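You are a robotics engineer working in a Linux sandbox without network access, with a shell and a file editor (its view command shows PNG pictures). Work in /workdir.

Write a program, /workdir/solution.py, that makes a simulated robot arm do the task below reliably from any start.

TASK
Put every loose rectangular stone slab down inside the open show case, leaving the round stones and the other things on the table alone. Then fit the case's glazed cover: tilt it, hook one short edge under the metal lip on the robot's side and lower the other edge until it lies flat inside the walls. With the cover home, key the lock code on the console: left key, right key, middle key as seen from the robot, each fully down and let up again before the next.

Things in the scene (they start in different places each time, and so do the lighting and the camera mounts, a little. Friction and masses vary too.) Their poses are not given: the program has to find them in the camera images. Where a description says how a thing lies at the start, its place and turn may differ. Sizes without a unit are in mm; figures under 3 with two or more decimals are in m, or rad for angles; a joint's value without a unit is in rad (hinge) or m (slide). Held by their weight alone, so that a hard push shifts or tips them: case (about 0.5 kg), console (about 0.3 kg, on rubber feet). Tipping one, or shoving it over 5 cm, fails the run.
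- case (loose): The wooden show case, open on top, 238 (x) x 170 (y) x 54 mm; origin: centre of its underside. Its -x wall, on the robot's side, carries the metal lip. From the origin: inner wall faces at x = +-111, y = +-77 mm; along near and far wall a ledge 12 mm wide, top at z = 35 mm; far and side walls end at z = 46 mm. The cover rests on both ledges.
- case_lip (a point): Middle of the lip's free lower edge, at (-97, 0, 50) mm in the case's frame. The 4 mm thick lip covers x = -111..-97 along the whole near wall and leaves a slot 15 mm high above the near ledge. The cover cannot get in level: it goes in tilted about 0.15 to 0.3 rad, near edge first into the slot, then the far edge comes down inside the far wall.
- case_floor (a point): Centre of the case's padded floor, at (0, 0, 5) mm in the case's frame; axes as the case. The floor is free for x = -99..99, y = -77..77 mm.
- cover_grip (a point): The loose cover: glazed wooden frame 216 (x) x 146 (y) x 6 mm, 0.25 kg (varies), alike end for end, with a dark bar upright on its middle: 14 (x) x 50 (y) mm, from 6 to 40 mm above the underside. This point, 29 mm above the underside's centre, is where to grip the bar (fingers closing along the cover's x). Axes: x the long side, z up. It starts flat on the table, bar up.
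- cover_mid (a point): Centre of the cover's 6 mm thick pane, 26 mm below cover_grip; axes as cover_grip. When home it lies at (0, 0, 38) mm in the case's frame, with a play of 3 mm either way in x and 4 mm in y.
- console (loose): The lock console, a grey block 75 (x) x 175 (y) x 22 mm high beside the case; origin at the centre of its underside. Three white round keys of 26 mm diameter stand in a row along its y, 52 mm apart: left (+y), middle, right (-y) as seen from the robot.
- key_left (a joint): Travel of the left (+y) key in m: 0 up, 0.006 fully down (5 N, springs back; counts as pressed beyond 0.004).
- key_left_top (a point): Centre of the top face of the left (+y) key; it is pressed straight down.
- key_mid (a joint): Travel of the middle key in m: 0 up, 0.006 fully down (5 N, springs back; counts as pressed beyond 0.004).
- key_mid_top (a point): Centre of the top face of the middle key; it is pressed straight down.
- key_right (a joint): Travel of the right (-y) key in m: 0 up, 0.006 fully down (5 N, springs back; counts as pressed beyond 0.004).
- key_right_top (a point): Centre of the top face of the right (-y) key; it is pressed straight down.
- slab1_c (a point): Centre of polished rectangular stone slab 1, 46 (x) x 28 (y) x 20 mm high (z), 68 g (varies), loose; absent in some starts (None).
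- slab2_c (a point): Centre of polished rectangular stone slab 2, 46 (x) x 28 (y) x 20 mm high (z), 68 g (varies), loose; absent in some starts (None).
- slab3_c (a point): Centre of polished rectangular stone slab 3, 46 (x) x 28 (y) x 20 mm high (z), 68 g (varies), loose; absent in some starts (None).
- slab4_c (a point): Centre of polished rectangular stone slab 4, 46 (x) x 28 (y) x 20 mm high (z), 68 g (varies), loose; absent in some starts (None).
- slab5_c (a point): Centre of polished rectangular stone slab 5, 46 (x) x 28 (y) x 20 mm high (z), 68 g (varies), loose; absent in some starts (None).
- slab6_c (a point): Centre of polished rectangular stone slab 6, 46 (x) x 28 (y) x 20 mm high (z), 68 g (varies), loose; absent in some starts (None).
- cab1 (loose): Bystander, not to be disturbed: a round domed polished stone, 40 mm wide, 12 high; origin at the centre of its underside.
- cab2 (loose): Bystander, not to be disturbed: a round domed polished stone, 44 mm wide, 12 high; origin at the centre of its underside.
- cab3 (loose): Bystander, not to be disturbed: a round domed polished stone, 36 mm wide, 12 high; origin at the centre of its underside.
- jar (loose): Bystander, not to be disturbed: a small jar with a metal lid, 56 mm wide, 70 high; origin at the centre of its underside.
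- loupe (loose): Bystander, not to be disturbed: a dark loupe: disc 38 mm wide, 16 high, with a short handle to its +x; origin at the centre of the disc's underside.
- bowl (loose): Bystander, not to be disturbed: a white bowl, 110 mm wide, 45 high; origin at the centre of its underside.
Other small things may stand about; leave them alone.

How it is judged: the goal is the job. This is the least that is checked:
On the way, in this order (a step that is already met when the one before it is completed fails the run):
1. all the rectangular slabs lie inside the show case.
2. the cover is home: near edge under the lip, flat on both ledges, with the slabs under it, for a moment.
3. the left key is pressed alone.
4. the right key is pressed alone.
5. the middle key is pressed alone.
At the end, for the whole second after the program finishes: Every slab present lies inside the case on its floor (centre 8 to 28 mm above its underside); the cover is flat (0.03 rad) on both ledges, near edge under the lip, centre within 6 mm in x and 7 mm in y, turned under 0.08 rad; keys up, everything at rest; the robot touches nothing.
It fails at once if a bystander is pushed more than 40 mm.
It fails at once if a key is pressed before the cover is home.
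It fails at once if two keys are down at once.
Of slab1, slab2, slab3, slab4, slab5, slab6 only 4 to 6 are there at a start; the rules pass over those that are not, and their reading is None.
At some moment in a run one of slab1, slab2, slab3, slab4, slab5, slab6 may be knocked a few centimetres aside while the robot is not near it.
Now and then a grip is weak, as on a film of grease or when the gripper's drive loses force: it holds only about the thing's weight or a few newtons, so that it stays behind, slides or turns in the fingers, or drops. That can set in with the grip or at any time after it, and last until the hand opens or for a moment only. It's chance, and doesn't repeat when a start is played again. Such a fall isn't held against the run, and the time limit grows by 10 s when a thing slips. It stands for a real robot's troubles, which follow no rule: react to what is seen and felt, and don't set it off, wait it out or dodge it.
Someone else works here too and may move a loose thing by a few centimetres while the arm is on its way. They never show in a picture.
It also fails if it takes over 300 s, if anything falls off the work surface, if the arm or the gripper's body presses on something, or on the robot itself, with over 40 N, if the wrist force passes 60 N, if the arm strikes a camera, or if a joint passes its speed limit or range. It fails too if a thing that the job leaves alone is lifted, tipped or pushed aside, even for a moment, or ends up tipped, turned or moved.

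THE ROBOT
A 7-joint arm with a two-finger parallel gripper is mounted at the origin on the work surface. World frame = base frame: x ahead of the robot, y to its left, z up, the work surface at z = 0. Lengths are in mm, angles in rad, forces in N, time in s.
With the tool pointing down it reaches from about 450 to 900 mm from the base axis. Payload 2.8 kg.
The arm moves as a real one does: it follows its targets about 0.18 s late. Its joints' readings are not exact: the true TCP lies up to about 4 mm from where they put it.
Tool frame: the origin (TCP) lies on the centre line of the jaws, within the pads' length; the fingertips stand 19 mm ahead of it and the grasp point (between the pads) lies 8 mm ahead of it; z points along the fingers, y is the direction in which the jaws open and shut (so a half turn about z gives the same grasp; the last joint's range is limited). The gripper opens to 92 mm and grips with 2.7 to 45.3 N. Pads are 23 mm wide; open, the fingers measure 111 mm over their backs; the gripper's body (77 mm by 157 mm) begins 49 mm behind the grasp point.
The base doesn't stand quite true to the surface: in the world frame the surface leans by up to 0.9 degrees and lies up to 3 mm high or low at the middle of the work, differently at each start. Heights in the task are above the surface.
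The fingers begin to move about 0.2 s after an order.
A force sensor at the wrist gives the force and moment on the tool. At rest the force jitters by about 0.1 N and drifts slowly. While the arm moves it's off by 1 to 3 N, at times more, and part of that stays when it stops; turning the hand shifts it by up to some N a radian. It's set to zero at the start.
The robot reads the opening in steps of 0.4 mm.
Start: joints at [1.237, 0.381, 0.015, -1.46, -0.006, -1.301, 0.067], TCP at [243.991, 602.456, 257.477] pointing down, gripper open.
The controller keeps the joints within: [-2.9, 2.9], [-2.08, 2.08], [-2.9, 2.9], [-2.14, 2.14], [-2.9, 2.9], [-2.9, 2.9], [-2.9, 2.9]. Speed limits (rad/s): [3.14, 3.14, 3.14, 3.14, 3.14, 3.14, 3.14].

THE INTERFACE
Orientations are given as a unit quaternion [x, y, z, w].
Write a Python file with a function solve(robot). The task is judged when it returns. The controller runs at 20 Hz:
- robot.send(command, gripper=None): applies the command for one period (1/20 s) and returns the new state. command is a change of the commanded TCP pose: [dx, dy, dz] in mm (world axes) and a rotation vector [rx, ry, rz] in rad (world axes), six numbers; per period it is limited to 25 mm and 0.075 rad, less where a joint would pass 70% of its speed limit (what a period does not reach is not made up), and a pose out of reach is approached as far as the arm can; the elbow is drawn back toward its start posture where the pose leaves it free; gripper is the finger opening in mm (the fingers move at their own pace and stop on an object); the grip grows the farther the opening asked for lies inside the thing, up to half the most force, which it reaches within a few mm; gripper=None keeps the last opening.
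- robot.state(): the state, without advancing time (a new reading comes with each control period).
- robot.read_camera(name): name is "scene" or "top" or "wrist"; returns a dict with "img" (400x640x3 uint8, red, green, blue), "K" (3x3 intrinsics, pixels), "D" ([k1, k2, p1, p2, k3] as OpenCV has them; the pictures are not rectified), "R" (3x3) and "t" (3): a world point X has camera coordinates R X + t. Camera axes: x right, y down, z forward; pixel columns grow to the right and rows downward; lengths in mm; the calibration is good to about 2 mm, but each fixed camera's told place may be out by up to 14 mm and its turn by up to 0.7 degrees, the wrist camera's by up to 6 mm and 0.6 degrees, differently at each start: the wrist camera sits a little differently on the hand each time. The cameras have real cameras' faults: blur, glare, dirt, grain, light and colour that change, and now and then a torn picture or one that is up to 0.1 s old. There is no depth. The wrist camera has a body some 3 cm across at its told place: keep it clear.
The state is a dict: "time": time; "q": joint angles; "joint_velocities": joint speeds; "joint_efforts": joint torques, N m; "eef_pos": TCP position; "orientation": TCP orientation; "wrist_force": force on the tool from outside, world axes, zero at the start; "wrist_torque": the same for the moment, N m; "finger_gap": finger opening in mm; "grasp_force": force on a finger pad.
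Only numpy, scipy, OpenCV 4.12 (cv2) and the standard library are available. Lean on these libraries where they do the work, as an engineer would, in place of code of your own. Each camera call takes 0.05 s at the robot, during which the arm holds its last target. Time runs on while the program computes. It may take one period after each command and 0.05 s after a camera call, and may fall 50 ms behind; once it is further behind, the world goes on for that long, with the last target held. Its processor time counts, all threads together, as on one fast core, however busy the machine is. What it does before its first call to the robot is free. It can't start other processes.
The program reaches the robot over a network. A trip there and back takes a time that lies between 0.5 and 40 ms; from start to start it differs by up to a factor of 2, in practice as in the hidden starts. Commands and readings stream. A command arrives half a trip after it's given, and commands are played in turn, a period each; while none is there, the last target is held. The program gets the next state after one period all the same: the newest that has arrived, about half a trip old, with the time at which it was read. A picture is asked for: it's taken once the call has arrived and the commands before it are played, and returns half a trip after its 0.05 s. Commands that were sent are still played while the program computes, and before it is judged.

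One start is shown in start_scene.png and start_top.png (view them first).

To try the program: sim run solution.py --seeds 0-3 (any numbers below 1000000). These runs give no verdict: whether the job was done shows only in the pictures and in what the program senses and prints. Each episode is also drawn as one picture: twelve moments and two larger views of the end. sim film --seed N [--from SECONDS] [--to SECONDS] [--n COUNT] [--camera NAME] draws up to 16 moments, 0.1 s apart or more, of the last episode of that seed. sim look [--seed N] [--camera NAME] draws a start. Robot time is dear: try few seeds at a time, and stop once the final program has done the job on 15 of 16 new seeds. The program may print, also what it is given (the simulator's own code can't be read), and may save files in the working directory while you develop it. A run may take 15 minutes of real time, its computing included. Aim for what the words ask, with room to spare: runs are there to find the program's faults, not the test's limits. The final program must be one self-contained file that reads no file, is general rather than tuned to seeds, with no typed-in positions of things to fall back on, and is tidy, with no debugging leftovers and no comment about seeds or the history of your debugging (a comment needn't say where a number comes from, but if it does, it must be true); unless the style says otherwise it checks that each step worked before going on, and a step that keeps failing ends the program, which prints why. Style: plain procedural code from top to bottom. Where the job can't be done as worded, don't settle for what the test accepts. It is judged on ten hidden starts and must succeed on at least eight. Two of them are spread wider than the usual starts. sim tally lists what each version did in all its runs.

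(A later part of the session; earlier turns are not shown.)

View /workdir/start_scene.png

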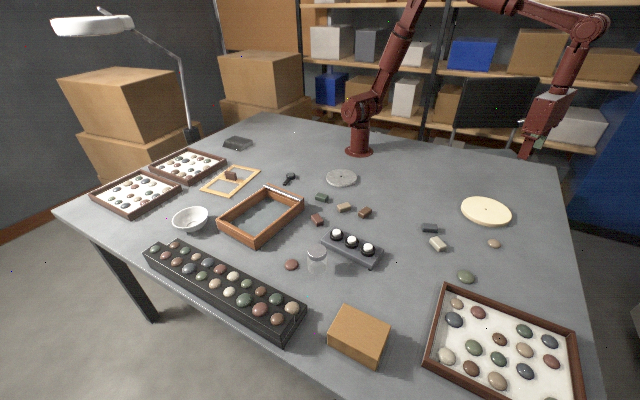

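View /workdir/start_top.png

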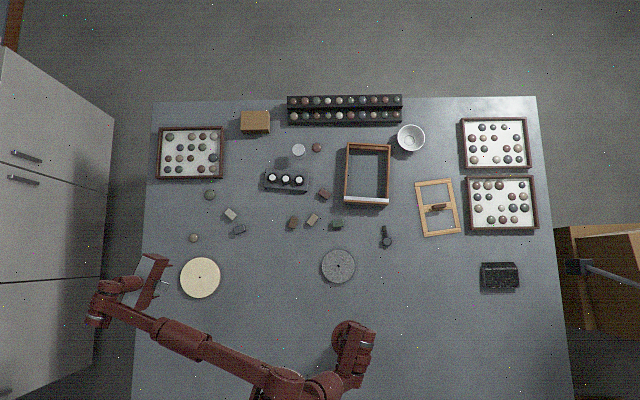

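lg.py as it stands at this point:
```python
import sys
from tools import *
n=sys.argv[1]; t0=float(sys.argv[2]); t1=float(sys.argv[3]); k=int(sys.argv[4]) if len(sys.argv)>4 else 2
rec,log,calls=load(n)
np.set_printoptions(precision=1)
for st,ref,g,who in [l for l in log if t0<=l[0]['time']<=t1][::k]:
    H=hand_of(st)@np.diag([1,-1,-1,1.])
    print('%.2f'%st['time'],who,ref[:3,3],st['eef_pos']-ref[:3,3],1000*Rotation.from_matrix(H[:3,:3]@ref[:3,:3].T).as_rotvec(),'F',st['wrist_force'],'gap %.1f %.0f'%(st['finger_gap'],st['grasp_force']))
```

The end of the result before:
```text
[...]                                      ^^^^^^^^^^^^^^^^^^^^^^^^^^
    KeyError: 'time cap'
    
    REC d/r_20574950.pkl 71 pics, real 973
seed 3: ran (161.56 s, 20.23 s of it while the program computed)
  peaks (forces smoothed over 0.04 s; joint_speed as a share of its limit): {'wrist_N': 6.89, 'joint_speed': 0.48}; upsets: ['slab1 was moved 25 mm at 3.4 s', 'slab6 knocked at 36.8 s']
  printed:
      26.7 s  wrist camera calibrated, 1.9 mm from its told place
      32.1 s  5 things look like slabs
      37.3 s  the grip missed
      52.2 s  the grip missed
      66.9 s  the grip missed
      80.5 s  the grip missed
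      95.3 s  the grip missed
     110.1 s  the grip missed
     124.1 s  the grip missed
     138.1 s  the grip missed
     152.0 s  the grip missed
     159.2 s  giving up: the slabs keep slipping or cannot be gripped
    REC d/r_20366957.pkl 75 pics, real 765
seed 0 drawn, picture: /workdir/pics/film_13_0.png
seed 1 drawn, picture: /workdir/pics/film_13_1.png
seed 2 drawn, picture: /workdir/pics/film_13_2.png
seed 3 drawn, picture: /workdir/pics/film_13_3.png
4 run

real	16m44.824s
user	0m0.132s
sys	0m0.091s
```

```bash
cd /workdir; python3 show.py 0 102 190; python3 lg.py 0 113 123 3
```

View /workdir/d/m.png

```text
37 102.7 ['look_at', 'find_case'] case_in case 1.00 [623.6   -35.2     3.2     0.005   0.001  -0.141] [0.9  0.88 0.87 0.86 0.85 0.79 0.43]
38
     105.0
     ['look_at', 'find_cover']
     match find_cover 0.87 [ 543.74  -322.537    0.226]
     find_cover cover 1.00 [ 543.7   -322.6      2.1      0.005   -0.003    0.236]
     []
39 106.1 ['pick_cover', 'close_case'] pick_cover cover 0.85 [ 543.4   -322.5      1.6      0.006   -0.006    0.235] []
40
     113.4
     ['insert_cover', 'close_case']
     cover_in_hand cover 0.89 [641.3   -81.5    75.7     0.003  -0.001  -0.14 ]
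     inhand [  0.518  -0.845 -37.22   -0.003  -0.004   1.573]
     case_unmoved case 0.69 [622.1   -35.9     3.      0.005   0.001  -0.14 ]
     []
41 125.7 ['look_at', 'search_for_cover'] []
42
     126.7
     ['look_at', 'search_for_cover']
     search_for_cover case 0.97 [623.3   -35.2     2.9     0.005   0.001  -0.144]
     search_for_cover cover 0.98 [622.6   -36.6    39.5    -0.028   0.027  -0.143]
     []
43 128.0 ['pick_cover', 'close_case'] pick_cover cover 1.00 [623.3   -34.3    40.8    -0.028   0.026  -0.146] []
44
     135.3
     ['insert_cover', 'close_case']
     cover_in_hand cover 0.69 [654.8     2.     77.7     0.013  -0.002  -0.15 ]
     cover_in_hand cover 0.66 [655.1     1.3    76.7     0.041  -0.005  -0.137]
     inhand [  0.073  -1.051 -36.834   0.007  -0.003  -1.577]
     case_unmoved case 0.65 [623.7   -35.8     2.8     0.005   0.001  -0.143]
     []
45
     146.0
     ['insert_cover', 'close_case']
     cover_in_hand cover 0.67 [654.2     0.1    76.3     0.003  -0.001  -0.138]
     cover_in_hand cover 0.68 [654.4     0.3    76.2     0.013   0.002  -0.132]
     inhand [ -1.175  -1.32  -37.537   0.015   0.001  -1.566]
     case_unmoved case 0.67 [623.7   -35.9     2.7     0.005   0.001  -0.143]
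     []
46 156.3 ['look_at', 'search_for_cover'] []
47
     157.3
     ['look_at', 'search_for_cover']
     search_for_cover case 0.94 [623.3   -35.3     3.      0.006   0.001  -0.143]
     search_for_cover cover 0.99 [621.9   -37.1    39.8    -0.024   0.029  -0.148]
     []
48 158.4 ['pick_cover', 'close_case'] pick_cover cover 1.00 [622.7   -35.     41.4    -0.024   0.028  -0.151] []
49
     166.7
     ['insert_cover', 'close_case']
     cover_in_hand cover 0.68 [654.6     1.7    77.1     0.011  -0.004  -0.149]
     cover_in_hand cover 0.67 [654.5     0.7    72.9     0.026  -0.051  -0.142]
     inhand [ -0.023  -1.061 -37.752   0.006  -0.003  -1.577]
     case_unmoved case 0.68 [623.7   -35.8     2.9     0.006   0.001  -0.143]
     []
50 176.6 ['look_at', 'search_for_cover'] []
51
     177.6
     ['look_at', 'search_for_cover']
     search_for_cover case 0.94 [623.3   -35.4     3.      0.006   0.001  -0.143]
     search_for_cover cover 0.99 [620.9   -38.9    40.9    -0.043   0.036  -0.138]
     []
52 178.7 ['pick_cover', 'close_case'] pick_cover cover 0.99 [621.8   -35.7    42.     -0.042   0.035  -0.142] []
53
     187.2
     ['insert_cover', 'close_case']
     cover_in_hand cover 0.55 [653.9     0.5    76.1     0.009  -0.005  -0.155]
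     cover_in_hand cover 0.69 [654.4    -0.3    73.3     0.061  -0.025  -0.131]
     inhand [ -2.067  -1.412 -41.688   0.056  -0.026  -1.559]
     case_unmoved case 0.68 [623.6   -35.8     3.      0.006   0.001  -0.143]
     []
113.03 settle/wait/step [642.4 -80.7 113.3] [-0.4 -2.5  2.1] [-0.3 -3.5  2.5] F [ -1.1 -17.2  -2.6] gap 14.0 23
113.18 settle/wait/step [642.4 -80.7 113.3] [-0.2 -1.4  0.6] [-0.6 -0.6 -1. ] F [ -1.2 -16.8  -2.3] gap 14.0 23
113.33 settle/wait/step [642.4 -80.7 113.3] [-0.2 -0.8 -0.2] [-0.4  0.8 -1.1] F [ -1.2 -16.9  -2.3] gap 14.0 23
113.53 g/move/step [641.7 -74.6 114.4] [ 0.8 -6.1 -1.6] [ 2.8 26.  -0.7] F [ -1.3 -17.1  -2.5] gap 14.0 23
113.68 g/move/step [639.1 -51.  118.8] [  3.4 -25.2  -6. ] [10.1 91.3 -4.7] F [ -0.9 -17.6  -1.6] gap 14.0 23
113.83 g/move/step [637.7 -38.7 121.1] [  2.1 -14.9  -5. ] [ 7.9 74.2  2.5] F [ -0.3 -15.9  -2.3] gap 14.0 23
113.98 settle/wait/step [637.6 -38.3 121.1] [ 0.9 -1.1 -2.2] [ 2.8 26.8  9.3] F [ -1.1 -17.2  -3.8] gap 14.0 23
114.13 settle/wait/step [637.6 -38.3 121.1] [ 0.3  0.5 -1.4] [0.5 9.3 4.7] F [ -0.8 -16.6  -2.1] gap 14.0 23
114.28 settle/wait/step [637.6 -38.3 121.1] [-0.1  0.  -0.8] [-0.   4.2  1. ] F [ -0.7 -17.3  -1.9] gap 14.0 23
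114.43 g/move/step [637.6 -38.3 120.8] [-0.1 -0.3  0.1] [-0.2  1.7 -0.7] F [ -0.9 -16.9  -2.3] gap 14.0 23
114.58 g/move/step [637.6 -38.3 117.7] [-0.1 -0.3  3. ] [-0.4  0.  -0.9] F [ -1.1 -16.9  -2.5] gap 14.0 23
114.73 g/move/step [637.6 -38.3 112.7] [ 0.3 -0.2  7.1] [-0.5 -3.4 -0.7] F [ -0.6 -16.9  -1.6] gap 14.0 23
114.88 g/move/step [637.6 -38.3 107.6] [ 0.2 -0.1  7.4] [-0.3 -2.6 -0.8] F [ -1.6 -17.5  -2.2] gap 14.0 23
115.03 g/move/step [637.6 -38.2 102.5] [-0.   0.1  6.6] [ 0.1 -0.7 -1.1] F [ -1.1 -16.5  -2.3] gap 14.0 23
115.18 g/move/step [637.6 -38.2  98.4] [-0.1  0.1  5.2] [ 0.3  0.5 -0.9] F [ -1.2 -16.   -2.4] gap 14.0 23
115.33 g/move/step [637.6 -38.2  97.4] [-0.2  0.1  2.1] [ 0.3  1.2 -0.6] F [ -1.4 -16.9  -2.1] gap 14.0 23
115.48 g/move/step [637.6 -38.2  97.4] [-0.1  0.1  0.6] [ 0.2  0.8 -0.4] F [ -1.1 -17.   -2.1] gap 14.0 23
115.63 settle/wait/step [637.6 -38.2  97.4] [-0.   0.1  0.3] [ 0.2  0.5 -0.2] F [ -0.9 -16.9  -2.2] gap 14.0 23
115.78 settle/wait/step [637.6 -38.2  97.4] [-0.   0.1  0.2] [ 0.2  0.3 -0.2] F [ -0.9 -17.   -2.2] gap 14.0 23
115.93 settle/wait/step [637.6 -38.2  97.4] [-0.   0.   0.1] [ 0.1  0.3 -0.1] F [ -0.8 -16.9  -2.2] gap 14.0 23
116.08 g/move/step [637.  -38.1  97.4] [ 0.5 -0.   0. ] [ 0.1  0.3 -0. ] F [ -0.8 -17.   -2.3] gap 14.0 23
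116.23 g/move/step [634.5 -37.8  97.4] [ 2.2 -0.3 -0.7] [0.  1.3 0. ] F [ -0.9 -16.8  -2.1] gap 14.0 23
116.38 g/move/step [631.4 -37.3  97.5] [ 2.7 -0.4 -2.1] [-0.1  3.6  0.2] F [ -1.2 -17.6  -2.5] gap 14.0 23
116.53 g/move/step [628.3 -36.9  97.5] [ 3.2 -0.5 -1. ] [-0.2  1.7  0.6] F [ -1.1 -17.1  -2.3] gap 14.0 23
116.68 g/move/step [625.2 -36.5  97.5] [ 3.4 -0.5  0.1] [-0.  -0.1  0.3] F [ -1.3 -16.6  -2.5] gap 14.0 23
116.83 g/move/step [622.1 -36.   97.5] [ 3.5 -0.5  0.6] [ 0.1 -0.9  0. ] F [ -0.9 -16.7  -2.2] gap 14.0 23
116.98 g/move/step [619.  -35.6  97.5] [ 3.5 -0.5  0.7] [ 0.1 -1.1 -0.1] F [ -0.6 -17.   -2.3] gap 14.0 23
117.13 g/move/step [616.  -35.2  97.5] [ 3.5 -0.5  0.6] [ 0.1 -0.9 -0.2] F [ -1.4 -16.9  -2.5] gap 14.0 23
117.28 g/move/step [614.1 -34.9  97.5] [ 2.4 -0.3  0.5] [ 0.1 -0.7 -0.2] F [ -0.8 -17.   -2.3] gap 14.0 23
117.43 g/move/step [613.9 -34.9  97.5] [ 0.8 -0.1  0.4] [ 0.1 -0.6 -0.1] F [ -1.2 -17.2  -1.9] gap 14.0 23
117.58 g/move/step [613.9 -34.9  97.5] [ 0.2 -0.   0.3] [ 0.  -0.4 -0.2] F [ -1.1 -17.1  -2.4] gap 14.0 23
117.73 g/move/step [613.9 -34.9  97.4] [-0.   0.   0.3] [ 0.  -1.2 -0.4] F [ -0.8 -17.   -2.3] gap 14.0 23
117.88 g/move/step [614.4 -34.9  96.4] [-0.7  0.1  1.3] [-0.9 -8.8 -0.9] F [ -0.3 -17.1  -2.2] gap 14.0 23
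118.03 g/move/step [615.2 -35.   94.8] [-1.3  0.1  2.6] [ -2.  -16.3  -2.1] F [  0.2 -16.6  -3.1] gap 14.0 23
118.18 g/move/step [616.  -35.1  93.1] [-1.4  0.1  2.7] [ -2.4 -16.   -2.1] F [  0.4 -17.   -1.4] gap 14.0 23
118.33 g/move/step [616.8 -35.3  91.5] [-1.5  0.2  2.2] [ -2.4 -14.9  -0.7] F [ -0.4 -16.9  -1.7] gap 14.0 23
118.48 g/move/step [617.6 -35.4  89.9] [-1.5  0.2  1.8] [ -2.3 -14.3   0.6] F [ -1.3 -17.1  -2. ] gap 14.0 23
118.63 g/move/step [618.3 -35.4  88.3] [-1.2  0.1  1.6] [ -2.3 -14.4   0.9] F [ -0.8 -16.9  -2.1] gap 14.0 23
118.78 g/move/step [618.9 -35.5  86.9] [-0.8  0.   1.7] [ -2.2 -15.    0.8] F [ -1.4 -17.   -2.5] gap 14.0 23
118.93 g/move/step [619.5 -35.6  85.5] [-0.6  0.1  1.8] [ -2.1 -15.3   0.7] F [ -1.1 -17.3  -2.8] gap 14.0 23
119.08 g/move/step [620.1 -35.7  84. ] [-0.5  0.1  1.8] [ -2.1 -15.5   0.6] F [ -0.9 -17.1  -2.4] gap 14.0 23
119.23 g/move/step [620.7 -35.8  82.6] [-0.5  0.1  1.8] [ -2.1 -15.5   0.5] F [ -1.4 -17.4  -2. ] gap 14.0 23
119.38 g/move/step [621.3 -35.8  81.1] [-0.5  0.2  1.8] [ -2.1 -15.5   0.4] F [ -0.8 -17.2  -2.6] gap 14.0 23
119.53 g/move/step [621.8 -35.9  79.7] [-0.5  0.1  1.8] [ -2.1 -15.5   0.2] F [ -1.1 -16.8  -2.4] gap 14.0 23
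119.68 g/move/step [622.3 -36.   78.2] [-0.5  0.1  1.8] [ -2.1 -15.3   0.2] F [ -1. -17.  -2.] gap 14.0 23
119.83 g/move/step [622.7 -36.   77.3] [-0.4  0.1  1.3] [ -1.5 -10.9   0.1] F [ -0.9 -16.5  -3. ] gap 14.0 23
119.98 g/move/step [622.7 -36.   77.2] [-0.1 -0.   0.5] [-0.5 -3.7  0. ] F [ -1.  -16.6  -2.3] gap 14.0 23
120.13 g/move/step [622.7 -36.   77.2] [0.1 0.  0.2] [-0.  -1.7  0.1] F [ -1.  -17.1  -2.6] gap 14.0 23
120.28 g/move/step [622.7 -36.   77.2] [0.6 0.1 0.2] [ 0.2 -2.6  0.1] F [ -1.2 -16.8  -2.4] gap 14.0 23
120.43 g/move/step [622.7 -36.   76.6] [0.7 0.1 0.7] [ 0.4 -2.8  0.1] F [ -1.4 -16.9  -2.2] gap 14.0 23
120.58 g/move/step [622.7 -36.   75.6] [0.4 0.2 1.2] [ 0.5 -1.2  0.2] F [ -1.1 -16.7  -2.7] gap 14.0 23
120.73 g/move/step [622.7 -36.   74.6] [0.3 0.2 1.6] [ 0.6 -0.2 -0.2] F [ -1.3 -17.   -1.9] gap 14.0 23
120.88 g/move/step [622.7 -36.   73.6] [0.2 0.1 2.3] [0.2 0.4 0.7] F [ -2.2 -16.8   0.3] gap 14.0 23
121.03 move/wait/step [622.9 -35.9  75.8] [ 0.  0. -0.] [-0.1  0.2  0.1] F [ -2.5 -16.7   2. ] gap 14.0 23
121.18 move/wait/step [622.9 -35.9  75.8] [-0.   0.  -0.1] [-0.2  0.4  0.1] F [ -2.5 -16.5   1.9] gap 14.0 23
121.33 set_fingers/wait/step [622.9 -35.9  75.8] [-0.  -0.  -0.1] [-0.3  0.5  0.1] F [ -2.6 -16.5   2. ] gap 14.0 23
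121.48 set_fingers/wait/step [622.9 -35.9  75.8] [ 0.2 -0.4 -0.1] [-0.8 -0.  -1.4] F [ -1.  -16.8   0.1] gap 29.9 0
121.63 set_fingers/wait/step [622.9 -35.9  75.8] [ 0.1 -0.4 -0.1] [-0.7  0.2 -1.5] F [ -1.1 -16.8   0.2] gap 39.6 0
121.78 set_fingers/wait/step [622.9 -35.9  75.8] [-0.  -0.2 -0.2] [-0.5  0.7 -0.9] F [ -1.3 -16.8  -0. ] gap 40.0 0
121.93 g/move/step [622.9 -35.9  79.6] [-0.4 -0.1 -4.1] [-0.4  1.9 -0.5] F [ -1.3 -16.8  -0.1] gap 40.0 0
122.08 g/move/step [622.9 -35.9  95.8] [ -2.3  -0.1 -17.1] [-0.2  6.1 -0.2] F [ -0.7 -17.3  -0.7] gap 40.0 0
122.23 g/move/step [622.9 -35.9 111.9] [ -2.7  -0.  -19.1] [-0.1  7.5  0.2] F [ -1.9 -17.6   0.6] gap 40.0 0
122.38 g/move/step [622.9 -35.9 115.8] [ 0.6 -0.1 -7.7] [-0.1 -2.9  0.5] F [ -1.4 -17.5   0.8] gap 40.0 0
122.53 g/move/step [623.4 -35.6 117.5] [ 0.1 -0.4 -3.3] [ -0.1  -2.5 -31.4] F [ -0.6 -17.2  -0.3] gap 40.0 0
122.68 g/move/step [625.3 -34.4 124.7] [-1.6 -1.1 -7.3] [   0.4   -0.8 -129.9] F [ -0.5 -16.6  -0.6] gap 40.0 0
122.83 g/move/step [627.8 -32.9 133.6] [-2.3 -1.5 -9.8] [   0.9   -0.4 -185.7] F [  1.  -16.9  -1.4] gap 40.0 0
122.98 g/move/step [630.2 -31.4 142.5] [ -2.5  -1.6 -10.4] [   1.2   -0.4 -200.9] F [  1.5 -15.5   1.2] gap 40.0 0
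```

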